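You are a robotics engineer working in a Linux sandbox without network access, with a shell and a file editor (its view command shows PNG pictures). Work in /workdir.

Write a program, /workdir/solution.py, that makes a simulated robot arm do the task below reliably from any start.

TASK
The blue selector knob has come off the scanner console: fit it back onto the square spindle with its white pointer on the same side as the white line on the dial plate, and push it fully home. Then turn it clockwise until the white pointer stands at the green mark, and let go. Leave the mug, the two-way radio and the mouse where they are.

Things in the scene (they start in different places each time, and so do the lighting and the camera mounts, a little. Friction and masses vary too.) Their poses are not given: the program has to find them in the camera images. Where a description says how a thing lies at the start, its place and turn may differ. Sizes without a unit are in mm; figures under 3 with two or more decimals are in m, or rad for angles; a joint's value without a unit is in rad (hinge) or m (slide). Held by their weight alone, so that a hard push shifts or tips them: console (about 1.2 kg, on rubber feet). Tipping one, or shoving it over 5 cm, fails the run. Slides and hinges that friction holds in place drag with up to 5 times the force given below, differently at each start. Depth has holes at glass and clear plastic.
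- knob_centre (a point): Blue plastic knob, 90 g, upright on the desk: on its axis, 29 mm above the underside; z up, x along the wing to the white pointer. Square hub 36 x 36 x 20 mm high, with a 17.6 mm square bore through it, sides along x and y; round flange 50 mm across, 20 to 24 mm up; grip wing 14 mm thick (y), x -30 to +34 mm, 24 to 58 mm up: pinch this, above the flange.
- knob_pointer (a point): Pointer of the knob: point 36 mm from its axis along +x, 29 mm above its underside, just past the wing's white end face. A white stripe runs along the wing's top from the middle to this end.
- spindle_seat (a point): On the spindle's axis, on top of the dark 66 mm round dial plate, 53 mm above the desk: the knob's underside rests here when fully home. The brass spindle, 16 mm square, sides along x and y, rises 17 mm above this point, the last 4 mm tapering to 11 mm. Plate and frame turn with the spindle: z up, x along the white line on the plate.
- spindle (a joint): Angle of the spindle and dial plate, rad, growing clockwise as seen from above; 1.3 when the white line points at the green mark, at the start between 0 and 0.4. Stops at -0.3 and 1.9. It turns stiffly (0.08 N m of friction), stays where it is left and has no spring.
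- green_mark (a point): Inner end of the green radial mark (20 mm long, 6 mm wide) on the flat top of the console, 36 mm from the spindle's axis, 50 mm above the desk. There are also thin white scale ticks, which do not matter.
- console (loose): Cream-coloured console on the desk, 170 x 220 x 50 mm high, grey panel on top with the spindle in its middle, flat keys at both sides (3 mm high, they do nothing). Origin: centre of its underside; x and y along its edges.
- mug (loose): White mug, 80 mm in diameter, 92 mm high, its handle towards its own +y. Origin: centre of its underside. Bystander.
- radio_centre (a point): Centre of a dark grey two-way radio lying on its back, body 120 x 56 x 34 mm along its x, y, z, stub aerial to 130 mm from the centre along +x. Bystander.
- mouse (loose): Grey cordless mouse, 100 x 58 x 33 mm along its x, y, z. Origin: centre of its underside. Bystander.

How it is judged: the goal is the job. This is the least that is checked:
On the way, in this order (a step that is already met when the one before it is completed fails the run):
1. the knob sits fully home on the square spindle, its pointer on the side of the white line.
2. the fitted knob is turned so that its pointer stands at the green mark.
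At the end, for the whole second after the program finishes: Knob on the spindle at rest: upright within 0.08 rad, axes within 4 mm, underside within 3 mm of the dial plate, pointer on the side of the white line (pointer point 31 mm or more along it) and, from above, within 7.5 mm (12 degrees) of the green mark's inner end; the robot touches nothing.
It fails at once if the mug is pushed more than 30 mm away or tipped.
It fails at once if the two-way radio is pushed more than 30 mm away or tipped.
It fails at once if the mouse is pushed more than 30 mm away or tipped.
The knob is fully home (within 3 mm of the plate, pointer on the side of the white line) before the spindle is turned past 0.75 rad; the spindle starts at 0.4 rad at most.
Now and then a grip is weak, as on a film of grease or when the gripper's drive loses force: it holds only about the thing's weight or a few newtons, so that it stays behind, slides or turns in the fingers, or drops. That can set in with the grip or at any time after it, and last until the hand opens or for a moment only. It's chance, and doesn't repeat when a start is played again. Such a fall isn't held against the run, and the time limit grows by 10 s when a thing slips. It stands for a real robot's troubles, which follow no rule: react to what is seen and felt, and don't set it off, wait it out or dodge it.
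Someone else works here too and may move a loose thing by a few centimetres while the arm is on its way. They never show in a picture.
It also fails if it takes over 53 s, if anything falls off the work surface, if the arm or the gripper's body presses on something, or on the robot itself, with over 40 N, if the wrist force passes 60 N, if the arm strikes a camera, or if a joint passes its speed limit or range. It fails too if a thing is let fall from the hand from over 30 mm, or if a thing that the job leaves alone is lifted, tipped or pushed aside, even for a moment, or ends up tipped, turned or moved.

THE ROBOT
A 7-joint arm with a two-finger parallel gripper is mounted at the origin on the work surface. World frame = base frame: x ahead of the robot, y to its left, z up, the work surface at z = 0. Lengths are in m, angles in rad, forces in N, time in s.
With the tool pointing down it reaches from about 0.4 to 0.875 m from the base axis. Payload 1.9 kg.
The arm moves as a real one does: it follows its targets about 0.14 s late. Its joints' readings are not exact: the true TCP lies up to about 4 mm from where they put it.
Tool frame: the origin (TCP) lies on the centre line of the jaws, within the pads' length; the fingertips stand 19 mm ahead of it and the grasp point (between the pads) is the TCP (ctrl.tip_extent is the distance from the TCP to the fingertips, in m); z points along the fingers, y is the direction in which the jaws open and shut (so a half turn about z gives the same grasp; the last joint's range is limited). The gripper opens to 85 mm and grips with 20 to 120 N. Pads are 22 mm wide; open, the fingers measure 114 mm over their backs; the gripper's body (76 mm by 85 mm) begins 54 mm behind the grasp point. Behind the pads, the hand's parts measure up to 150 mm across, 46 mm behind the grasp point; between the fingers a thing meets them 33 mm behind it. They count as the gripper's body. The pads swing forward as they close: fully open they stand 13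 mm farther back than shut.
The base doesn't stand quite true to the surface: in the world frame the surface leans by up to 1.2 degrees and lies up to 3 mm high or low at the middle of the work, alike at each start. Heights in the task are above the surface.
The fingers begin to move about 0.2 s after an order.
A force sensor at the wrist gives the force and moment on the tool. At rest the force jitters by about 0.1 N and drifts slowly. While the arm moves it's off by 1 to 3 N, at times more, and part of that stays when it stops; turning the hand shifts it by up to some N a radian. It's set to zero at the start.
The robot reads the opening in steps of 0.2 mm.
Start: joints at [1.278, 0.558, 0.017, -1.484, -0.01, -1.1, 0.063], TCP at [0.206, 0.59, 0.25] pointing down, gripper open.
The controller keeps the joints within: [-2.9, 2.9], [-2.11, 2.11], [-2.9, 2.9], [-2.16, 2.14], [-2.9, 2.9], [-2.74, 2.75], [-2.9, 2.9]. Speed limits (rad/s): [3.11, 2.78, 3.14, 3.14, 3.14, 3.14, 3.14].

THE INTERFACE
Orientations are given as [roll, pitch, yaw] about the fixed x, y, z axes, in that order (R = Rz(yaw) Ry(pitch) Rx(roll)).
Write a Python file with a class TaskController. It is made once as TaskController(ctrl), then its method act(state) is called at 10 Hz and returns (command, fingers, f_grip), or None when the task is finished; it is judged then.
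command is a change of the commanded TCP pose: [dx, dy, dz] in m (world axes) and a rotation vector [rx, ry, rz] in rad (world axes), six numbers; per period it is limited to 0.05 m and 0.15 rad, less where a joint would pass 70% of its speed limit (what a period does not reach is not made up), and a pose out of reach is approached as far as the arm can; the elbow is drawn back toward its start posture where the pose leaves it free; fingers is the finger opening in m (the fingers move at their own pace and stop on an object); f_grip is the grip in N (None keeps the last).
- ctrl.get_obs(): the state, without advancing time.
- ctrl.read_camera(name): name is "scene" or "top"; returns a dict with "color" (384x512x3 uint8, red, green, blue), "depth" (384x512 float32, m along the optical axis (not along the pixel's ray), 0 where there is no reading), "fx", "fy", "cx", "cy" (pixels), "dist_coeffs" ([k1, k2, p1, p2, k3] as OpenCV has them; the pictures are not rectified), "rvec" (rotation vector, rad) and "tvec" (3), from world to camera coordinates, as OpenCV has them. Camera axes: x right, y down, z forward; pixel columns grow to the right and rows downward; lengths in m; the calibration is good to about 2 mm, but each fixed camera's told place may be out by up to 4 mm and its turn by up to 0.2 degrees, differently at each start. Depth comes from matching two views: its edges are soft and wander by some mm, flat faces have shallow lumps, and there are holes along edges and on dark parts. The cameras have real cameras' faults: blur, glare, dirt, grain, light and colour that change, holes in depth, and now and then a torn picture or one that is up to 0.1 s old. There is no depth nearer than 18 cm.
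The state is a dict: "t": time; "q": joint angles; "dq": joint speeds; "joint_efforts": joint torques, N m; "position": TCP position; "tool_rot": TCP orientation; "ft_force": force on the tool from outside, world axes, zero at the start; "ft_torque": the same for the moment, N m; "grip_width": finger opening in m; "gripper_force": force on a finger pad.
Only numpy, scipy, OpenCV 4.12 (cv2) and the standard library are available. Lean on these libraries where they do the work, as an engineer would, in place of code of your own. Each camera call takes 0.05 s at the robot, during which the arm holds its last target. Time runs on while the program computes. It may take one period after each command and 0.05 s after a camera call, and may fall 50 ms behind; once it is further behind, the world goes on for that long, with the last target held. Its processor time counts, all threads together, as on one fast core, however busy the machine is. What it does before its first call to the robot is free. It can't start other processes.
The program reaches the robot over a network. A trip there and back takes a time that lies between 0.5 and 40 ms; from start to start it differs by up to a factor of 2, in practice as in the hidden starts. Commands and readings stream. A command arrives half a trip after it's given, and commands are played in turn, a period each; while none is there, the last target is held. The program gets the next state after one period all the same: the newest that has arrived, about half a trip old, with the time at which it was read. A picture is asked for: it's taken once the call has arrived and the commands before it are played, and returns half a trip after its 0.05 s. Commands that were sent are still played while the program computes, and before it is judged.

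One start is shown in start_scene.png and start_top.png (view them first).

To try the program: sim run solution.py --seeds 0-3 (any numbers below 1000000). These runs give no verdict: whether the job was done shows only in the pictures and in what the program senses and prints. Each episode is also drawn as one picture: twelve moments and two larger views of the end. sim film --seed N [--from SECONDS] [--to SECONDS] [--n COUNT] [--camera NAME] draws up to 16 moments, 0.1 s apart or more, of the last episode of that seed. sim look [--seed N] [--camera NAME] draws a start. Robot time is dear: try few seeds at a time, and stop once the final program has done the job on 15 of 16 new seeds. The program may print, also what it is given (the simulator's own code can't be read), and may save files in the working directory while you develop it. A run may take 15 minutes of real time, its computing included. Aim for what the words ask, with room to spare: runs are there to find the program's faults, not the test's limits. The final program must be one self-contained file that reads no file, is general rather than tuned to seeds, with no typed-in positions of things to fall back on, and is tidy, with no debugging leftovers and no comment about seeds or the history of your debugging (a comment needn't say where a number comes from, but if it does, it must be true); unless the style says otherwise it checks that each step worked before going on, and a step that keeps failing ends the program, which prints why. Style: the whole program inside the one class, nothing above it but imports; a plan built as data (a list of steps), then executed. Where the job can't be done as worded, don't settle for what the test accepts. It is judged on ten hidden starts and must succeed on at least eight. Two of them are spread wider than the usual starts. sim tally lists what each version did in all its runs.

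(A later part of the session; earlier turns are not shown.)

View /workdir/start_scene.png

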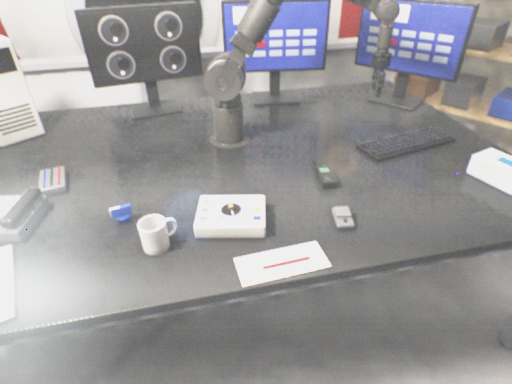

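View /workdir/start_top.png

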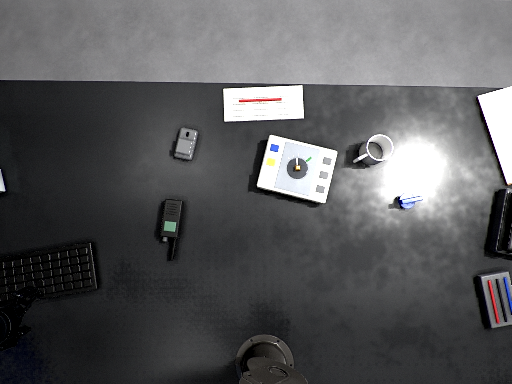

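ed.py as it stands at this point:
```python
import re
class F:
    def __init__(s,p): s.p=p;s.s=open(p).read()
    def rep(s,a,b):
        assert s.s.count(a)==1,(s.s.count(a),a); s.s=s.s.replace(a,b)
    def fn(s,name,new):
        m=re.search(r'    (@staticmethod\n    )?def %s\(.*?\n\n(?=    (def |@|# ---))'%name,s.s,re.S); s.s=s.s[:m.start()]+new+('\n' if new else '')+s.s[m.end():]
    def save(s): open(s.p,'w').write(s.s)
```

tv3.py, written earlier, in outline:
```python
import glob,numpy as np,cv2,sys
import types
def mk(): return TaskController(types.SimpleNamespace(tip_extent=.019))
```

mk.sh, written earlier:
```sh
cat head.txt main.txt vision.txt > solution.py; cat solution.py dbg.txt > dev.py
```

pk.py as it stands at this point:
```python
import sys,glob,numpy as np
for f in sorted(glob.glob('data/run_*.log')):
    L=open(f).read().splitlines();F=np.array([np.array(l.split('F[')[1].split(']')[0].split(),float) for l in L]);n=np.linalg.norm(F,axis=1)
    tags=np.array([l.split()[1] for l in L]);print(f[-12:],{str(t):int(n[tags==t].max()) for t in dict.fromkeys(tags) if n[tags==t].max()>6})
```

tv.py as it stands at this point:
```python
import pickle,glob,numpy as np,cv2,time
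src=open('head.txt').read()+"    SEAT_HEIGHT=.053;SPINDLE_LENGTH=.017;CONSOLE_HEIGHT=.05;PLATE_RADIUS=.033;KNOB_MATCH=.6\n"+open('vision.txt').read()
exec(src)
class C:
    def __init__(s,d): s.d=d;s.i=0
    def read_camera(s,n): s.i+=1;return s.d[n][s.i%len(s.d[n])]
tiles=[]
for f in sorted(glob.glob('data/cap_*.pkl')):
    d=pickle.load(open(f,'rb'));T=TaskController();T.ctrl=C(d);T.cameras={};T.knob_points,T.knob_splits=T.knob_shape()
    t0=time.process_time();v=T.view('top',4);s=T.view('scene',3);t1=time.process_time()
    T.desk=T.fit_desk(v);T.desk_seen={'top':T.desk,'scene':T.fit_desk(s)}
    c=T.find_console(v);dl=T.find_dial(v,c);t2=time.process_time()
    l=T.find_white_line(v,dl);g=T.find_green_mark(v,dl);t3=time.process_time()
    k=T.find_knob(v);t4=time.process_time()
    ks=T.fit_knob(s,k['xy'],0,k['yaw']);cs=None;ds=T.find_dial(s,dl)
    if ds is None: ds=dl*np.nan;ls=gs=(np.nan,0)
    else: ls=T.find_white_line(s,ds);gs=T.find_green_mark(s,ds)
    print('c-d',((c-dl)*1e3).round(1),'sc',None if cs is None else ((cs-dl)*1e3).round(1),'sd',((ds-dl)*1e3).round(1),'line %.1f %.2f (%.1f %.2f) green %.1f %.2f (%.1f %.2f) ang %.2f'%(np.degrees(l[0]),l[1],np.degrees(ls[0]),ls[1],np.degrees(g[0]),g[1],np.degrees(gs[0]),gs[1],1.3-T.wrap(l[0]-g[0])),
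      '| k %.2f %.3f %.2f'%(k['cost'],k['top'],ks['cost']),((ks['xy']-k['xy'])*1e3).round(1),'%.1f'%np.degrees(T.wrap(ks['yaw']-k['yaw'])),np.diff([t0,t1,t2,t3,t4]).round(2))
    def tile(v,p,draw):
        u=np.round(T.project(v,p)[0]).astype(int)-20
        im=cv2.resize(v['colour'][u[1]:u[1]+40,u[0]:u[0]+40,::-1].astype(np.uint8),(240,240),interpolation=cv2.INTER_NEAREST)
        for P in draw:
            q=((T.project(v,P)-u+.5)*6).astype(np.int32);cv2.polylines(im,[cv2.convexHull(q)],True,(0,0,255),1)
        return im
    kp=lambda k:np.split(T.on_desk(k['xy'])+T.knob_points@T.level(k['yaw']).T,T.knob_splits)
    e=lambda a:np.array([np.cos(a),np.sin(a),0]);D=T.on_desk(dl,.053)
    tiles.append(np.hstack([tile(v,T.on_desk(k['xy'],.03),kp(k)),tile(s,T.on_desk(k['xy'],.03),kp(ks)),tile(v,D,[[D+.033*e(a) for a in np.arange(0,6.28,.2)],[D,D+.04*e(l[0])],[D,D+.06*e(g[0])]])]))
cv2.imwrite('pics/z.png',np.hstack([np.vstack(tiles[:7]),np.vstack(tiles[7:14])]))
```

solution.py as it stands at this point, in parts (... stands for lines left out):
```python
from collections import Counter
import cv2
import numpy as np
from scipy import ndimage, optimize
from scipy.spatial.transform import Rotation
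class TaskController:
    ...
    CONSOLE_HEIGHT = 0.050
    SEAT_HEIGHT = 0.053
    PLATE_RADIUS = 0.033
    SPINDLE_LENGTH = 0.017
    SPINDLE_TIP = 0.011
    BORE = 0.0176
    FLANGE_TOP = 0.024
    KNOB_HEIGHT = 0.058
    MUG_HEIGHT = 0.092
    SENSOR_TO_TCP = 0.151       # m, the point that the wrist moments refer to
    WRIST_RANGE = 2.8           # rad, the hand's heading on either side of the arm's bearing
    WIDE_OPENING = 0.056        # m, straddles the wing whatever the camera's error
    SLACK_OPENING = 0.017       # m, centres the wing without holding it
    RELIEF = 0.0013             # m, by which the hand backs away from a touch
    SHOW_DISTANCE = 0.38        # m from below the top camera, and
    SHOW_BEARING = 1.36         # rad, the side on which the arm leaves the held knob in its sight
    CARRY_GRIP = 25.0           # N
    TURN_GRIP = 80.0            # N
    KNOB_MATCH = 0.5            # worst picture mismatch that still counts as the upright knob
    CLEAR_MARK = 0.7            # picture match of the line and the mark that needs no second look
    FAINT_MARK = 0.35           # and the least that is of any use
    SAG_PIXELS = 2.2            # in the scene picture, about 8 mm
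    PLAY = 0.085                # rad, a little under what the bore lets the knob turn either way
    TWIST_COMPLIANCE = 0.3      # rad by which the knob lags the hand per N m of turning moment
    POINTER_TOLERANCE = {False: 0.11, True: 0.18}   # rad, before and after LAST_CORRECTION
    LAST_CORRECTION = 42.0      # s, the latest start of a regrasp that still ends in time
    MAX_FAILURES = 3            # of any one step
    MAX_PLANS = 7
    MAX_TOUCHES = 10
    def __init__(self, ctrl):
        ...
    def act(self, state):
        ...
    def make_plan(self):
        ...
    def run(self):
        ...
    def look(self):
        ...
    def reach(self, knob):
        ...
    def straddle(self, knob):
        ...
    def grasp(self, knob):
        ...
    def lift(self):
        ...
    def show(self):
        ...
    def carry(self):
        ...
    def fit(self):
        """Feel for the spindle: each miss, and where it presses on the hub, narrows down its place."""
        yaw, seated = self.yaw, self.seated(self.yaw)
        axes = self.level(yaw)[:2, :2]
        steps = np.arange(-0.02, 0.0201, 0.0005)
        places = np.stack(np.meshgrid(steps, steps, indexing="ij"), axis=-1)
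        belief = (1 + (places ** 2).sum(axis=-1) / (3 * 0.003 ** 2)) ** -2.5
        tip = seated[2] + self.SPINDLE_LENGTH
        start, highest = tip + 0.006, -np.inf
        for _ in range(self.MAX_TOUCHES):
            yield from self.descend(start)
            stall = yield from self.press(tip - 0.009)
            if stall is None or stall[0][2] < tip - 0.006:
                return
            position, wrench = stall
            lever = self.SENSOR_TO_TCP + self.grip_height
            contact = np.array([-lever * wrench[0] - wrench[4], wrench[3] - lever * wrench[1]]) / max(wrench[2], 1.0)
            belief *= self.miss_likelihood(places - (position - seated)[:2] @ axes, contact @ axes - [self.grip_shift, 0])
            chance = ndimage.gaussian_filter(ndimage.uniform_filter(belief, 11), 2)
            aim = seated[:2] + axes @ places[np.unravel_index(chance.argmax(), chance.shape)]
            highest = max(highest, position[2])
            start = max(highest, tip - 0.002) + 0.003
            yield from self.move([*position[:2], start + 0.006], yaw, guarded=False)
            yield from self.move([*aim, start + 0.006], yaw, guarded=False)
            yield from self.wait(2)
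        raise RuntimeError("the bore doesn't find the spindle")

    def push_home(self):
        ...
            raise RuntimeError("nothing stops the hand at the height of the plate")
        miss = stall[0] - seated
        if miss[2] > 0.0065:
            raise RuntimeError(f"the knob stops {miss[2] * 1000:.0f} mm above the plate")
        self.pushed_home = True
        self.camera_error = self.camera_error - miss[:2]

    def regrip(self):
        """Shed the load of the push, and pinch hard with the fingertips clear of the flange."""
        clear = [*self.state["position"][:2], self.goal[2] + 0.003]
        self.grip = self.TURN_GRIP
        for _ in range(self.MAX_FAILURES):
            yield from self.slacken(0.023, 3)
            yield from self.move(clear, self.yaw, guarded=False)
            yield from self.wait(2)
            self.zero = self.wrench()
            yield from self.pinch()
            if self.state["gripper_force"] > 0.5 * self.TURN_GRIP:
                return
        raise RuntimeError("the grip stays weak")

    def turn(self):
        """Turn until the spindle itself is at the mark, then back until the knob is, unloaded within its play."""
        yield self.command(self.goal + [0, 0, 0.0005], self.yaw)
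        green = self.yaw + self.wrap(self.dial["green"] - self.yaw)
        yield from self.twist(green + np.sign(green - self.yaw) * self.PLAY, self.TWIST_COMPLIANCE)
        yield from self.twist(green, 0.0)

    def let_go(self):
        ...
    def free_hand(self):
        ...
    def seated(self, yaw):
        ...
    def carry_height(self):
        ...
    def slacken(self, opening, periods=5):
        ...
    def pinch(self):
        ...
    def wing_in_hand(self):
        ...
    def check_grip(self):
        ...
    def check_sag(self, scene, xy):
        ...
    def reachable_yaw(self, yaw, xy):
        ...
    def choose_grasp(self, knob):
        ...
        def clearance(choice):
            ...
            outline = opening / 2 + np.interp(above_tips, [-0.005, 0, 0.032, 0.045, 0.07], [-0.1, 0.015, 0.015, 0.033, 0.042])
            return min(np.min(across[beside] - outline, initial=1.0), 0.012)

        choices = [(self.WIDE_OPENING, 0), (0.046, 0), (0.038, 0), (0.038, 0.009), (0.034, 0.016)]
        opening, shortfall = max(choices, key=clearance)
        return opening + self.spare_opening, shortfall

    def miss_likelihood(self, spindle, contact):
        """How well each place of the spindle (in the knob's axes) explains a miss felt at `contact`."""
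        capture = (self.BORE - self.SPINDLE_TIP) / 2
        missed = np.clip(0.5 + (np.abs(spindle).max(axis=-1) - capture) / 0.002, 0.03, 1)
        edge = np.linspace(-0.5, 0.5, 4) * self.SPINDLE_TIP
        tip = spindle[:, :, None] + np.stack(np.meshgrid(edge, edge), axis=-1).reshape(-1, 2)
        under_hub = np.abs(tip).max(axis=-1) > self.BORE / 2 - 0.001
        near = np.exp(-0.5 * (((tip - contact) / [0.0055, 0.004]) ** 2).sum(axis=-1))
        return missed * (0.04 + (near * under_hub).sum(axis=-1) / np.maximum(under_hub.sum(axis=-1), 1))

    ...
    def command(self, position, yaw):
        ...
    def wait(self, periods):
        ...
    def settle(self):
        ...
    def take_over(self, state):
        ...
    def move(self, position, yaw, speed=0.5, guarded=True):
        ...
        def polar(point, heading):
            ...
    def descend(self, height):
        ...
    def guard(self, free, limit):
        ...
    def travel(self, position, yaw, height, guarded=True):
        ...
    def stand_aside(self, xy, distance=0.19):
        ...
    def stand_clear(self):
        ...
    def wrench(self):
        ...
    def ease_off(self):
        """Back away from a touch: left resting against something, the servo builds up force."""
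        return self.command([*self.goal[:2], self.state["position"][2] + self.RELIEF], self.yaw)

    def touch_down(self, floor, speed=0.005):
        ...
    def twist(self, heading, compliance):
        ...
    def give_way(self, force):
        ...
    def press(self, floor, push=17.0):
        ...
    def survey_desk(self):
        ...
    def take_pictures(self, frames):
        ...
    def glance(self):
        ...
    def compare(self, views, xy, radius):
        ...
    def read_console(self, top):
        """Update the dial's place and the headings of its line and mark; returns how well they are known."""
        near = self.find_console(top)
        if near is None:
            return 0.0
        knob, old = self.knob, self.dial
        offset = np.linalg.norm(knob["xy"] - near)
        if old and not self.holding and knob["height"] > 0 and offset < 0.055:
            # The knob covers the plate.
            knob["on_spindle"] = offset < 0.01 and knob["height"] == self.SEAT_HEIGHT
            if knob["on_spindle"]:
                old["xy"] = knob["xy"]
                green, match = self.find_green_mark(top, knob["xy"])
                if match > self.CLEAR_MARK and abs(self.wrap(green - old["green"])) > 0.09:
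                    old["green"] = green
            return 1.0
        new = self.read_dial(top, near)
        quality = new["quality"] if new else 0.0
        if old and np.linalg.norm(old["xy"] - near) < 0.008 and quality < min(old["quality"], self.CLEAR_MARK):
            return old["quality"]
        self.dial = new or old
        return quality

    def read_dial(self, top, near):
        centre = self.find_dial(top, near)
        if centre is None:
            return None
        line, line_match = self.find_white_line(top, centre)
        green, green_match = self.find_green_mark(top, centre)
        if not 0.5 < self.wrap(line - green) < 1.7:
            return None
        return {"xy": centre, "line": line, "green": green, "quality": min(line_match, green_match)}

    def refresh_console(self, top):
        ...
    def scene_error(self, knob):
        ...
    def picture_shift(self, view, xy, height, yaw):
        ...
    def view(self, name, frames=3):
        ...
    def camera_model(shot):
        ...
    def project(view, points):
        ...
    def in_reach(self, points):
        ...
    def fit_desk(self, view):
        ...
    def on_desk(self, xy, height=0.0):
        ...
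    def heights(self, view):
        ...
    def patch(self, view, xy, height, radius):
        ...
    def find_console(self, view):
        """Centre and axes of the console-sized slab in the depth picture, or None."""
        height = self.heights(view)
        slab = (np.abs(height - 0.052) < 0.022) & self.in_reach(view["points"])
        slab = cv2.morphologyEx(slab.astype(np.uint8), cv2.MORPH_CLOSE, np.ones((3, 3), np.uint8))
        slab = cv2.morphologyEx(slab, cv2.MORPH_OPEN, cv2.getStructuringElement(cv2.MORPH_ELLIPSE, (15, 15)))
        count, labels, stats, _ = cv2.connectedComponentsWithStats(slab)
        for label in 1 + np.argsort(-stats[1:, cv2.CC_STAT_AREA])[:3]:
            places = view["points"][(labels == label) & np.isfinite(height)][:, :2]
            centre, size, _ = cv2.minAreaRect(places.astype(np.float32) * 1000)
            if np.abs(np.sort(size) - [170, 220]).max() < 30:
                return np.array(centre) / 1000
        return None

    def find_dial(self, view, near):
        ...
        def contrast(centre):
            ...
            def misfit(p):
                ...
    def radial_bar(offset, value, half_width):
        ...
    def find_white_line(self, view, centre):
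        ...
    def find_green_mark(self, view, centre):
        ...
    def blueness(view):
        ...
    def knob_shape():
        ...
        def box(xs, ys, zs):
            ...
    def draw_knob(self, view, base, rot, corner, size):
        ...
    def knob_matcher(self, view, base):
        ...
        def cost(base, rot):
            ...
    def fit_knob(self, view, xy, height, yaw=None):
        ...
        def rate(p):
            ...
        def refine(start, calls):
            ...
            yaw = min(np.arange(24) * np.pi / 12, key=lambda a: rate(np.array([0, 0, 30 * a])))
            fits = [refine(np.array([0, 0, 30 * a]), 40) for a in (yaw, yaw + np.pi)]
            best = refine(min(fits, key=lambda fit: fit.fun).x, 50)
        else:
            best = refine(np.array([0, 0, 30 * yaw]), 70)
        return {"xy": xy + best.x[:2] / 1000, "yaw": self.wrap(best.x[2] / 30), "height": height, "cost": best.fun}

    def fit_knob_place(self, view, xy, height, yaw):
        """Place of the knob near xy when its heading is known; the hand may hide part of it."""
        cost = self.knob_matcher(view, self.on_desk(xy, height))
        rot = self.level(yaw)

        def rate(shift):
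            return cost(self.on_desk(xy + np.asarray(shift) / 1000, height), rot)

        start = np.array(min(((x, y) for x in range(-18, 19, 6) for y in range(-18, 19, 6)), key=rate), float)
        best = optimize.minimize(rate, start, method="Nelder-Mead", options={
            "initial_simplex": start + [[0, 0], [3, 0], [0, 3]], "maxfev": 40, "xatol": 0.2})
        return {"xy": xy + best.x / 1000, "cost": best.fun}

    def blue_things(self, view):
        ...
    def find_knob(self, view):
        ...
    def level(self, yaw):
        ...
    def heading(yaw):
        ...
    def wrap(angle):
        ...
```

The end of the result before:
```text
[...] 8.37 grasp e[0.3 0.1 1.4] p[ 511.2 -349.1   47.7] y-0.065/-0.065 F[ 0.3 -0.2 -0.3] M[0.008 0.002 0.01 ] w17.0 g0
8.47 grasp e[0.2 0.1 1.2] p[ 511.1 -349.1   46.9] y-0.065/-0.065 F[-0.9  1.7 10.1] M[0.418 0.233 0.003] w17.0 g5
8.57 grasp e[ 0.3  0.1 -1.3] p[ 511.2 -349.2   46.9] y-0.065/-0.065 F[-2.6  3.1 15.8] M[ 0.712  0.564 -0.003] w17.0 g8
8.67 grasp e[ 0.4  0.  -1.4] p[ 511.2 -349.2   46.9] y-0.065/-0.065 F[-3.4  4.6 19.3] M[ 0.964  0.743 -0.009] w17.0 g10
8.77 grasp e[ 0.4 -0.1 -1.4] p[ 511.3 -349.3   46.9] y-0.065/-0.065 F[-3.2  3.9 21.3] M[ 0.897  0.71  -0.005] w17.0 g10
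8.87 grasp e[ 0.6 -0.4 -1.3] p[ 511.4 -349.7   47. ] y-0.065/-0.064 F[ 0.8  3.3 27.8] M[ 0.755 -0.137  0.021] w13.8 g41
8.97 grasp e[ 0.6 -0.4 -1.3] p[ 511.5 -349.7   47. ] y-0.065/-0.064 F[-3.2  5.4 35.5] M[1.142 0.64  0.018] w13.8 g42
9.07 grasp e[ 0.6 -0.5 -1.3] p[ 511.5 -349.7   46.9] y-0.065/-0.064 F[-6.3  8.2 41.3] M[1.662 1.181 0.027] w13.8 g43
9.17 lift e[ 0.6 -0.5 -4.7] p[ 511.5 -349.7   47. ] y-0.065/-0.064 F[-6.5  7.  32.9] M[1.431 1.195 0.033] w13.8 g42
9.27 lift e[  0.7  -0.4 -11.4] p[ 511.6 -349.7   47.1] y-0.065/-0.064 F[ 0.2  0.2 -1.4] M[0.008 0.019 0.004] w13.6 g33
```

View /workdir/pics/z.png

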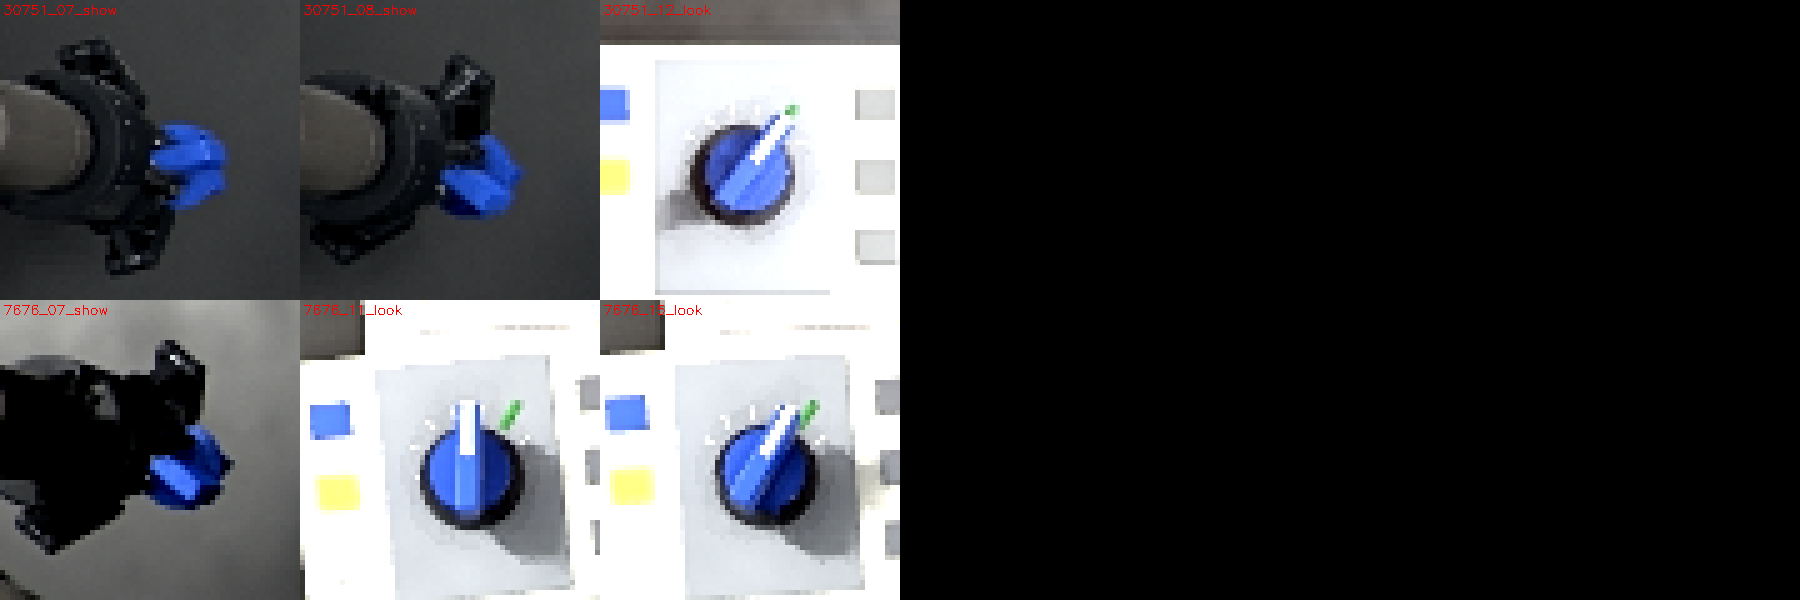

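```bash
cd /workdir; cat > tz.py <<'E'
import glob,numpy as np
for f in sorted(glob.glob('data/run_*.log')):
    L=open(f).read().splitlines();g=lambda l,k:np.array(l.split(k+'[')[1].split(']')[0].split(),float)
    i=[k for k,l in enumerate(L) if ' turn ' in l]
    if not i: continue
    j=i[0];z0=g(L[j],'p')[2];e=j
    while e<len(L) and ' turn ' in L[e]: e+=1
    print(f[-9:-4],'r%.0f'%np.hypot(*g(L[j],'p')[:2]),'dz',' '.join('%.1f'%(g(l,'p')[2]-z0) for l in L[j:e:2]),'| Fz',' '.join('%.0f'%g(l,'F')[2] for l in L[j:e:3]))
E
python3 tz.py; grep -E ' turn ' data/run_*30745.log | head -36
```

```text
30748 r639 dz 0.0 0.6 2.5 5.4 5.4 5.4 5.4 5.4 5.5 5.5 5.5 5.5 5.5 5.1 3.0 1.2 1.6 | Fz -1 -2 -5 -2 -2 -1 -1 -0 0 5 -1
30744 r572 dz 0.0 0.2 2.1 4.4 4.3 4.3 4.3 4.3 4.3 4.3 4.3 4.3 4.3 4.3 3.0 0.0 0.7 | Fz -1 -1 -3 0 1 1 1 1 2 4 9 -2
30751 r585 dz 0.0 0.5 2.3 4.4 4.4 4.4 4.4 4.4 4.4 4.4 4.4 4.4 4.5 4.5 4.4 3.2 1.1 0.8 1.4 | Fz -1 -3 -4 -1 0 3 3 3 2 3 13 -0 -1
30745 r656 dz 0.0 0.1 2.0 4.9 5.0 5.0 5.1 5.1 5.1 5.1 5.1 5.1 5.1 5.0 3.2 0.5 0.5 | Fz -1 -0 -9 -6 -6 -5 -5 -5 -4 12 0 -2
_3685 r555 dz 0.0 0.2 2.3 3.9 3.9 3.9 3.9 3.9 4.0 4.0 4.0 3.9 3.9 3.5 2.6 2.2 1.5 | Fz -1 -2 -1 0 2 1 2 2 4 12 -1 0
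_3938 r604 dz 0.0 0.4 1.6 3.6 3.6 3.6 3.6 3.7 3.7 3.7 3.7 3.7 3.7 3.6 3.6 2.3 0.5 0.6 | Fz -1 -1 -2 -1 0 1 0 2 3 4 6 -1
_6180 r618 dz 0.0 0.2 1.3 4.0 4.0 4.0 4.0 4.0 4.0 4.0 4.0 4.0 4.0 4.0 2.9 2.7 2.2 1.6 | Fz -1 -1 -4 -1 1 1 1 2 3 8 -0 -1
_7676 r685 dz 0.0 0.4 2.4 5.3 5.6 6.0 6.2 6.2 6.2 | Fz -1 -2 -4 -1 -0 -1
24.23 turn e[-1.2 -0.  -1.4] p[655.5  -2.5 101. ] y0.288/0.289 F[ 0.1 -0.2 -0.8] M[-0.061 -0.004 -0.002] w12.8 g78
24.32 turn e[-1.4 -0.1 -1.4] p[655.4  -2.5 101. ] y0.273/0.287 F[ 1.6 -0.3 -1.5] M[-0.089 -0.353  0.021] w12.8 g78
24.43 turn e[-1.2 -0.1 -1.3] p[655.5  -2.5 101.1] y0.243/0.279 F[ 0.8 -0.1 -1.4] M[-0.067 -0.155  0.014] w12.8 g78
24.52 turn e[-0.1 -0.3 -0.4] p[656.6  -2.5 102. ] y0.198/0.261 F[ 1.   0.1 -0.4] M[ 0.032 -0.007 -0.018] w12.8 g78
24.62 turn e[-0.1 -1.   0.6] p[656.6  -3.1 103. ] y0.138/0.220 F[-2.5  4.  -2.2] M[0.962 0.581 0.069] w12.8 g78
24.73 turn e[-0.1 -1.1  2.1] p[656.6  -3.  104.5] y0.078/0.170 F[-2.2  3.1 -3.2] M[0.589 0.707 0.098] w12.8 g78
24.82 turn e[ 0.5 -1.5  3.5] p[657.2  -3.3 105.9] y0.018/0.113 F[-0.1 -0.  -9.4] M[0.036 0.107 0.23 ] w12.8 g78
24.93 turn e[ 0.9 -1.9  3.6] p[657.6  -3.5 106. ] y-0.042/0.054 F[ 0.6 -0.1 -8.8] M[ 0.027 -0.03   0.223] w12.8 g78
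25.02 turn e[ 0.8 -2.   3.7] p[657.5  -3.4 106. ] y-0.102/-0.005 F[ 0.4 -0.2 -5.6] M[0.018 0.071 0.347] w12.8 g78
25.12 turn e[ 0.9 -1.9  3.7] p[657.6  -3.2 106. ] y-0.162/-0.065 F[ 0.5 -0.7 -5.8] M[0.025 0.061 0.312] w12.8 g78
25.23 turn e[ 0.9 -1.9  3.7] p[657.6  -3.1 106. ] y-0.222/-0.125 F[-0.2  0.7 -6.4] M[0.026 0.058 0.333] w12.8 g78
25.32 turn e[ 0.9 -1.9  3.7] p[657.6  -2.9 106.1] y-0.282/-0.185 F[ 0.5 -0.  -6.7] M[0.023 0.061 0.357] w12.8 g78
25.43 turn e[ 0.9 -1.9  3.7] p[657.7  -2.8 106.1] y-0.342/-0.245 F[ 0.  -0.5 -6.4] M[0.026 0.056 0.353] w12.8 g78
25.52 turn e[ 0.8 -1.9  3.7] p[657.7  -2.6 106.1] y-0.402/-0.305 F[ 0.2  0.5 -5.5] M[0.019 0.052 0.364] w12.8 g78
25.62 turn e[ 0.8 -1.9  3.7] p[657.8  -2.5 106.1] y-0.462/-0.365 F[ 0.3  0.6 -5.6] M[0.021 0.041 0.36 ] w12.8 g78
25.73 turn e[ 0.9 -1.8  3.7] p[657.9  -2.3 106.1] y-0.522/-0.425 F[-0.2 -0.  -5. ] M[0.055 0.038 0.381] w12.8 g78
25.82 turn e[ 0.9 -1.7  3.7] p[658.   -2.1 106.1] y-0.582/-0.485 F[ 1.6  2.  -4.9] M[ 0.133 -0.007  0.378] w12.8 g78
25.93 turn e[ 1.  -1.6  3.7] p[658.1  -1.8 106.1] y-0.642/-0.545 F[ 0.9  0.8 -4.9] M[ 0.2   -0.049  0.382] w12.8 g79
26.02 turn e[ 1.  -1.4  3.7] p[658.3  -1.5 106.1] y-0.702/-0.605 F[ 0.1  1.7 -5.3] M[ 0.256 -0.097  0.38 ] w12.8 g79
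26.12 turn e[ 1.1 -1.3  3.7] p[658.5  -1.3 106.1] y-0.762/-0.665 F[ 0.8  1.3 -5. ] M[ 0.305 -0.147  0.382] w12.8 g79
26.23 turn e[ 1.2 -1.2  3.7] p[658.6  -1.1 106.1] y-0.822/-0.725 F[ 1.6  1.5 -5.4] M[ 0.356 -0.197  0.378] w12.8 g79
26.32 turn e[ 1.2 -1.1  3.7] p[658.8  -0.9 106.1] y-0.882/-0.785 F[ 1.5  1.8 -5. ] M[ 0.315 -0.177  0.39 ] w12.8 g79
26.43 turn e[ 1.2 -1.2  3.7] p[658.9  -0.9 106.1] y-0.918/-0.843 F[ 0.8  1.5 -4.3] M[ 0.374 -0.18   0.384] w12.8 g79
26.52 turn e[ 1.3 -1.1  3.7] p[659.   -0.8 106.1] y-0.935/-0.888 F[ 1.3  1.8 -3.6] M[ 0.434 -0.177  0.373] w12.8 g79
26.62 turn e[ 1.4 -1.   3.7] p[659.1  -0.8 106.1] y-0.935/-0.917 F[ 1.1  2.2 -3.8] M[ 0.41  -0.242  0.397] w12.8 g79
26.73 turn e[ 1.4 -1.   3.7] p[659.1  -0.7 106.1] y-0.935/-0.932 F[ 1.9  2.3 -4.3] M[ 0.474 -0.39   0.401] w12.8 g79
26.82 turn e[ 1.5 -0.8  3.7] p[ 6.591e+02 -5.000e-01  1.060e+02] y-0.920/-0.939 F[-0.1 -3.9 -0.8] M[-0.854  0.067  0.334] w12.8 g79
26.93 turn e[ 2.  -0.4  3.1] p[ 6.596e+02 -2.000e-01  1.055e+02] y-0.890/-0.929 F[-9.1 -7.2 12.2] M[-1.606  1.976  0.163] w12.8 g81
27.02 turn e[2.7 0.1 1.9] p[6.603e+02 2.000e-01 1.042e+02] y-0.845/-0.907 F[-6.1 -6.2  8.8] M[-1.269  1.469  0.11 ] w12.8 g81
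27.12 turn e[ 2.6  0.4 -0.1] p[6.600e+02 2.000e-01 1.023e+02] y-0.788/-0.871 F[-1.2 -7.   2.6] M[-1.461  0.227  0.049] w12.8 g80
27.23 turn e[ 2.4  0.8 -0.9] p[6.598e+02 3.000e-01 1.015e+02] y-0.759/-0.824 F[ 0.7 -6.9  0.3] M[-1.308e+00  7.600e-02  1.000e-03] w12.8 g79
27.32 turn e[ 2.3  1.2 -0.9] p[6.597e+02 4.000e-01 1.015e+02] y-0.744/-0.787 F[-0.8 -4.9 -1. ] M[-1.094  0.081  0.011] w12.8 g79
27.43 turn e[ 2.2  1.2 -0.9] p[6.596e+02 4.000e-01 1.015e+02] y-0.744/-0.763 F[-0.2 -3.2  0.2] M[-0.771  0.09   0.01 ] w12.8 g79
27.52 turn e[ 2.   1.2 -0.9] p[6.593e+02 4.000e-01 1.015e+02] y-0.744/-0.751 F[ 2.8 -3.3 -1.6] M[-0.746 -0.469  0.021] w12.8 g79
37.10 turn e[-0.   0.3 -4.5] p[661.3  -5.3  97.7] y-0.719/-0.718 F[ 3.5  1.9 14. ] M[ 0.316 -0.597 -0.011] w13.0 g81
37.20 turn e[-0.   0.3 -4.5] p[661.3  -5.3  97.7] y-0.734/-0.719 F[ 3.3  2.1 13.7] M[ 0.332 -0.582  0.042] w13.0 g81
```

```bash
cd /workdir; sed "s#data/run_\*#old/run_17992225*#" tz.py | python3; sed "s#data/run_\*#old/run_17992223*#" tz.py | python3
```

```text
26591 r473 dz 0.0 0.0 0.0 0.1 -0.1 | Fz 21 22 17 26
26596 r558 dz 0.0 0.1 0.8 1.2 1.2 1.2 1.2 1.2 1.2 1.2 1.2 1.2 1.1 1.1 | Fz 17 2 -0 1 1 1 2 1 3
26593 r654 dz 0.0 0.0 0.2 0.2 0.2 0.2 0.2 0.3 0.3 0.3 0.3 0.3 | Fz 20 16 13 16 16 16 16 16
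26595 r585 dz 0.0 0.0 0.0 0.2 0.1 0.1 0.1 0.1 0.2 0.2 0.2 0.2 0.2 | Fz 24 23 11 17 18 20 21 21 21
32691 r451 dz 0.0 0.1 0.7 1.5 1.3 1.3 1.3 1.4 1.4 1.4 1.4 1.3 | Fz 24 8 -1 -0 -0 -0 1 1
9_423 r571 dz 0.0 0.0 0.0 0.1 0.1 0.1 0.1 0.1 0.1 0.2 0.2 0.2 0.2 0.2 | Fz 23 23 12 17 19 20 19 20 21
_7707 r544 dz 0.0 0.0 0.0 0.2 0.1 0.1 0.1 0.1 0.1 0.1 0.1 0.1 | Fz 26 24 9 17 20 20 20 21
_9391 r466 dz 0.0 0.0 0.0 0.1 0.1 0.1 0.1 0.1 0.2 0.2 0.2 0.2 0.2 0.2 0.2 | Fz 26 23 17 19 20 21 20 20 20 21
_9392 r488 dz 0.0 0.1 0.3 0.4 0.4 0.4 0.4 0.4 0.4 0.4 0.4 0.4 0.4 0.4 | Fz 22 12 1 5 6 6 7 8 9
_9393 r594 dz 0.0 0.0 0.0 0.1 0.0 0.0 0.1 0.1 0.1 0.1 0.1 | Fz 17 18 15 22 20 20 20 20
_9395 r584 dz 0.0 0.0 0.5 1.1 1.1 1.1 1.1 1.1 1.1 1.1 1.1 1.0 1.0 | Fz 19 5 -1 2 0 1 1 2 1
16017 r604 dz 0.0 0.0 0.2 0.3 0.3 0.4 0.4 0.4 0.4 0.4 0.4 0.4 | Fz 21 15 1 1 2 3 2 4
17725 r521 dz 0.0 0.0 0.1 0.3 0.2 0.2 0.2 0.2 0.2 0.2 0.2 0.2 0.2 | Fz 26 25 6 14 15 16 18 18 20
```

```bash
cd /workdir; python3 - <<'E'
from ed import F
m=F('main.txt')
m.fn('regrip','''    def regrip(self):
        """Shed the load of the push, and pinch hard with the fingertips clear of the flange.

        The hand arrives from above: after a move upwards the arm creeps up in the turn, and lifts the knob.
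        """
        x, y, home = self.state["position"]
        for _ in range(self.MAX_FAILURES):
            yield from self.slacken(0.023, 3)
            yield from self.move([x, y, home + 0.009], self.yaw, guarded=False)
            yield from self.wait(2)
            yield from self.descend(home + 0.003)
            self.grip = self.TURN_GRIP
            yield from self.pinch()
            if self.state["gripper_force"] > 0.5 * self.TURN_GRIP:
                return
        raise RuntimeError("the grip stays weak")
''')
m.rep('''        yield self.command(self.goal + [0, 0, 0.0005], self.yaw)
''','')
m.rep('[*self.goal[:2], self.state["position"][2] + self.RELIEF]','self.state["position"] + [0, 0, self.RELIEF]')
m.rep('''            lever = self.SENSOR_TO_TCP + self.grip_height
            contact = np.array([-lever * wrench[0] - wrench[4], wrench[3] - lever * wrench[1]]) / max(wrench[2], 1.0)
            belief *= self.miss_likelihood(places - (position - seated)[:2] @ axes, contact @ axes - [self.grip_shift, 0])
''','''            belief *= self.stall_likelihood(places - (position - seated)[:2] @ axes, wrench, axes)
''')
m.fn('miss_likelihood','''    def stall_likelihood(self, spindle, wrench, axes):
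        """How well each place of the spindle, in the knob's axes, explains the wrench felt at a stall."""
        capture = (self.BORE - self.SPINDLE_TIP) / 2
        push, side = max(wrench[2], 1.0), np.linalg.norm(wrench[:2])
        if side > 0.42 * push:
            # On the taper, which shoves the knob towards the spindle's axis.
            axis = capture * wrench[:2] @ axes / side
            return 0.01 + np.exp(-0.5 * ((spindle - axis) ** 2).sum(axis=-1) / 0.0015 ** 2)

        # On the flat tip: the moments tell where under the hub it presses.
        lever = self.SENSOR_TO_TCP + self.grip_height
        contact = np.array([-lever * wrench[0] - wrench[4], wrench[3] - lever * wrench[1]]) / push
        contact = contact @ axes - [self.grip_shift, 0]
        missed = np.clip(0.5 + (np.abs(spindle).max(axis=-1) - capture) / 0.002, 0.03, 1)
        edge = np.linspace(-0.5, 0.5, 4) * self.SPINDLE_TIP
        tip = spindle[:, :, None] + np.stack(np.meshgrid(edge, edge), axis=-1).reshape(-1, 2)
        under_hub = np.abs(tip).max(axis=-1) > self.BORE / 2 - 0.001
        near = np.exp(-0.5 * (((tip - contact) / [0.0055, 0.004]) ** 2).sum(axis=-1))
        return missed * (0.04 + (near * under_hub).sum(axis=-1) / np.maximum(under_hub.sum(axis=-1), 1))
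''')
m.rep('''        near = self.find_console(top)
        if near is None:
            return 0.0
''','''        outline = self.find_console(top)
        if outline is None:
            return 0.0
        near, edges = outline
''')
m.rep('''            # The knob covers the plate.
''','''            # The knob covers the plate and may hide the mark, which is followed by the console's outline.
''')
m.rep('''                green, match = self.find_green_mark(top, knob["xy"])
                if match > self.CLEAR_MARK and abs(self.wrap(green - old["green"])) > 0.09:
                    old["green"] = green
''','''            turned = self.wrap(4 * (edges - old["edges"])) / 4
            if abs(turned) > 0.1:
                old.update(edges=edges, green=old["green"] + turned, line=old["line"] + turned)
''')
m.rep('new = self.read_dial(top, near)','new = self.read_dial(top, near, edges)')
m.rep('def read_dial(self, top, near):','def read_dial(self, top, near, edges):')
m.rep('"green": green, "quality"','"green": green, "edges": edges, "quality"')
m.save()
v=F('vision.txt')
v.rep('centre, size, _ = cv2.minAreaRect','centre, size, angle = cv2.minAreaRect')
v.rep('return np.array(centre) / 1000','return np.array(centre) / 1000, np.radians(angle)')
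v.rep('Centre and axes of the console-sized slab','Centre and edge direction of the console-sized slab')
v.save()
d=F('dbg.txt')
i=d.s.index('    def miss_likelihood');j=d.s.index('    def fit_knob_place')
d.s=d.s[:i]+'''    def stall_likelihood(s,sp,w,a):
        print('   miss %.1f at'%s.state['t'],((s.state['position']-s.seated(s.yaw))@s.level(s.yaw)*1e3).round(1),'F',(w[:2]@a).round(1),w[2].round(1));return super().stall_likelihood(sp,w,a)
'''+d.s[j:]
d.rep("print('   held',","print('   inhand',")
d.save()
E
sh mk.sh; cat > tv6.py <<'E'
from tv3 import *
from collections import defaultdict
R=defaultdict(list)
for f in sorted(glob.glob('data/run_*_top.npz')+glob.glob('old/run_17992227*_top.npz')):
    if 'look' in f or 'show' in f:
        T=mk();v,d=load(T,f);o=T.find_console(v);R[f.split('_')[2]].append(None if o is None else o[1])
for k,a in R.items(): print(k,[None if x is None else round(float(np.degrees(T.wrap(4*(x-a[0]))/4)),1) for x in a])
E
python3 tv6.py; mv data/run_* old; sim run dev.py --seeds 109,110,114,112,115,116 | grep -vE 'drawn|inhand|printed|reach open|grasp gh'; python3 pk.py; python3 tz.py
```

```text
30748 [0.0, -1.0, -1.2]
30744 [0.0, 0.5, -0.1, -0.5]
30751 [0.0, 1.2, 1.4, -0.0]
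30745 [0.0, -0.6, -1.6, -28.5, -28.2]
3685 [0.0, -1.0, -1.1]
3938 [0.0, -0.3, -0.4, -0.8]
6180 [0.0, 0.0, -0.2, -0.3]
7676 [0.0, 0.0, -0.5, -1.4]
15620 [0.0, -1.6, -1.3, 0.3, -0.7, -0.8, -1.7]
15621 [0.0, -0.9, -0.8, -0.9, -3.3]
15623 [0.0, -0.0, 0.6, 0.1, -0.4, 1.2]
15619 [0.0, 0.0, 0.2, -0.0]
21871 [0.0, -0.0, -1.8, -1.6]
23153 [0.0, -0.4, 1.3, 0.8, 0.2]
seed 109: ran (29.79 s, 0.06 s of it while the program computed)
  peaks (forces smoothed over 0.04 s; joint_speed as a share of its limit): {'wrist_N': 42.99, 'joint_speed': 0.34}
    data/run_1799223027556_16474
    0.0 look knob [408.  377.3] yaw 83.8 cost 0.10 top 46 | dial [661.9  -7.6] line 16.0 green 317.5
    11.6 show e [-0.6 -4.3] g 3.3
    13.3 carry px [-0.5, -0.5, 0.2]
    20.7 push_home off [-1.   1.1 -0.2] dyaw 0.0
    25.7 turn Mz -0.12 hand-green -0.1
    28.0 look ERR 1.6 knob [664.7  -9.1] yaw -41.4 cost 0.08 top 102 | dial [664.7  -9.1] line 16.5 green 317.0
    Done: the knob is home and its pointer stands at the green mark.
seed 110: ran (32.65 s, 0.05 s of it while the program computed)
  peaks (forces smoothed over 0.04 s; joint_speed as a share of its limit): {'wrist_N': 30.88, 'joint_speed': 0.41}
    data/run_1799223027545_16472
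    0.0 look knob [595.4 337.1] yaw 118.6 cost 0.11 top 53 | dial [574.8 -65.6] line 30.5 green 322.5
    11.4 show e [-6.1  2.7] g -6.5
    13.3 carry px [2.5, 3.1, 2.3]
       miss 17.7 at [-0.3  1.6 12.1] F [-3.   8.1] 18.0
    23.2 push_home off [-0.7  3.5 -0.7] dyaw 0.0
    28.5 turn Mz -0.02 hand-green -0.1
    30.8 look ERR 0.5 knob [578.5 -66.2] yaw -37.0 cost 0.09 top 103 | dial [578.5 -66.2] line 30.5 green 322.5
    Done: the knob is home and its pointer stands at the green mark.
seed 114: ran (31.97 s, 0.06 s of it while the program computed)
  peaks (forces smoothed over 0.04 s; joint_speed as a share of its limit): {'wrist_N': 40.63, 'joint_speed': 0.23}
    data/run_1799223027570_16477
    0.0 look knob [ 453.2 -461.5] yaw -111.7 cost 0.13 top 50 | dial [676.6  70.5] line 31.0 green 330.5
    14.2 show e [-0.1 -3.5] g -3.5
    15.8 carry px [-0.3, -1.0, -0.3]
    22.8 push_home off [ 1.   0.3 -0.6] dyaw 0.0
    27.8 turn Mz -0.00 hand-green 0.0
    30.1 look ERR 0.8 knob [678.5  71.9] yaw -28.7 cost 0.09 top 107 | dial [678.5  71.9] line 31.0 green 330.5
    Done: the knob is home and its pointer stands at the green mark.
seed 112: ran (33.25 s, 0.05 s of it while the program computed)
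  peaks (forces smoothed over 0.04 s; joint_speed as a share of its limit): {'wrist_N': 44.84, 'joint_speed': 0.33}
    data/run_1799223027414_16475
    0.0 look knob [ 510.9 -349.2] yaw -3.7 cost 0.11 top 48 | dial [600.7  61. ] line 18.5 green 307.0
    14.9 show e [2.2 1.9] g -2.4
    16.4 carry px [0.8, 2.4, 2.3]
    24.8 push_home off [ 0.5 -0.8 -0. ] dyaw 0.0
    29.4 s: step 'turn the knob to the green mark' failed: the knob binds
    31.5 look ERR -6.2 knob [604.4  62.5] yaw -59.2 cost 0.11 top 102 | dial [604.4  62.5] line 18.5 green 307.0
    Done: the knob is home and its pointer stands at the green mark.
seed 115: ran (42.03 s, 0.05 s of it while the program computed)
  peaks (forces smoothed over 0.04 s; joint_speed as a share of its limit): {'wrist_N': 43.91, 'joint_speed': 0.34}
    data/run_1799223060250_20556
    0.0 look knob [ 506.1 -455. ] yaw 104.4 cost 0.16 top 46 | dial [546.8  18.7] line 47.0 green 334.5
    14.5 show e [4.4 4.3] g 1.5
    16.1 carry px [0.6, 1.4, 1.2]
    22.8 push_home off [0.9 0.4 0.8] dyaw 0.0
    25.2 s: step 'turn the knob to the green mark' failed: the wing isn't held (opening 17 mm)
    27.1 look ERR 69.4 knob [549.   16.8] yaw 43.9 cost 0.10 top 104 | dial [549.   16.8] line 46.5 green 334.5
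    32.6 push_home off [0.4 0.3 0.6] dyaw -2.6
    38.0 turn Mz -0.01 hand-green -0.3
    40.3 look ERR -2.0 knob [553.2  16.9] yaw -27.5 cost 0.10 top 102 | dial [553.2  16.9] line 46.5 green 334.5
    Done: the knob is home and its pointer stands at the green mark.
seed 116: ran (9.77 s)
  peaks (forces smoothed over 0.04 s; joint_speed as a share of its limit): {'wrist_N': 1.77, 'joint_speed': 0.2}
    data/run_1799223060919_20559
    0.0 s: step 'look' failed: the dial can't be read
    3.2 s: step 'look' failed: the dial can't be read
    6.2 s: step 'look' failed: the dial can't be read
    Giving up: step 'look' keeps failing.
6 run
14_16475.log {'grasp': 41, 'lift': 35, 'push_home': 17, 'regrip': 13, 'turn': 48, 'free_hand': 31}
45_16472.log {'grasp': 10, 'fit': 21, 'push_home': 18, 'regrip': 18, 'turn': 32, 'let_go': 7}
56_16474.log {'grasp': 12, 'fit': 18, 'push_home': 20, 'regrip': 21, 'turn': 43, 'let_go': 15}
70_16477.log {'grasp': 14, 'push_home': 17, 'regrip': 16, 'turn': 42, 'let_go': 20}
50_20556.log {'grasp': 11, 'lift': 9, 'fit': 8, 'push_home': 21, 'regrip': 19, 'turn': 44}
19_20559.log {}
16475 r605 dz 0.0 0.0 0.0 0.0 0.0 0.0 0.0 0.0 0.1 0.1 0.1 0.1 0.1 0.1 -0.1 | Fz 9 17 19 18 19 20 21 21 22 24
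16472 r588 dz 0.0 -0.1 -0.1 -0.1 0.0 0.0 0.0 0.0 -0.6 -0.5 -0.5 -0.5 -0.5 -0.5 -0.7 -0.5 -0.5 -0.5 | Fz 10 18 22 22 22 6 7 7 8 10 5 5
16474 r659 dz 0.0 0.0 -0.1 -0.1 0.0 0.0 0.0 0.0 0.0 0.0 0.1 0.1 0.1 -0.1 0.1 0.1 0.1 | Fz 10 17 22 22 20 21 21 21 21 18 12
16477 r686 dz 0.0 -0.1 -0.1 -0.1 -0.1 0.0 0.0 0.0 0.0 0.0 0.0 0.0 0.0 -0.2 0.0 0.0 0.0 | Fz 10 12 19 18 17 18 19 19 21 24 19
20556 r542 dz 0.0 -0.7 -0.7 -0.8 | Fz 0 0 1
```

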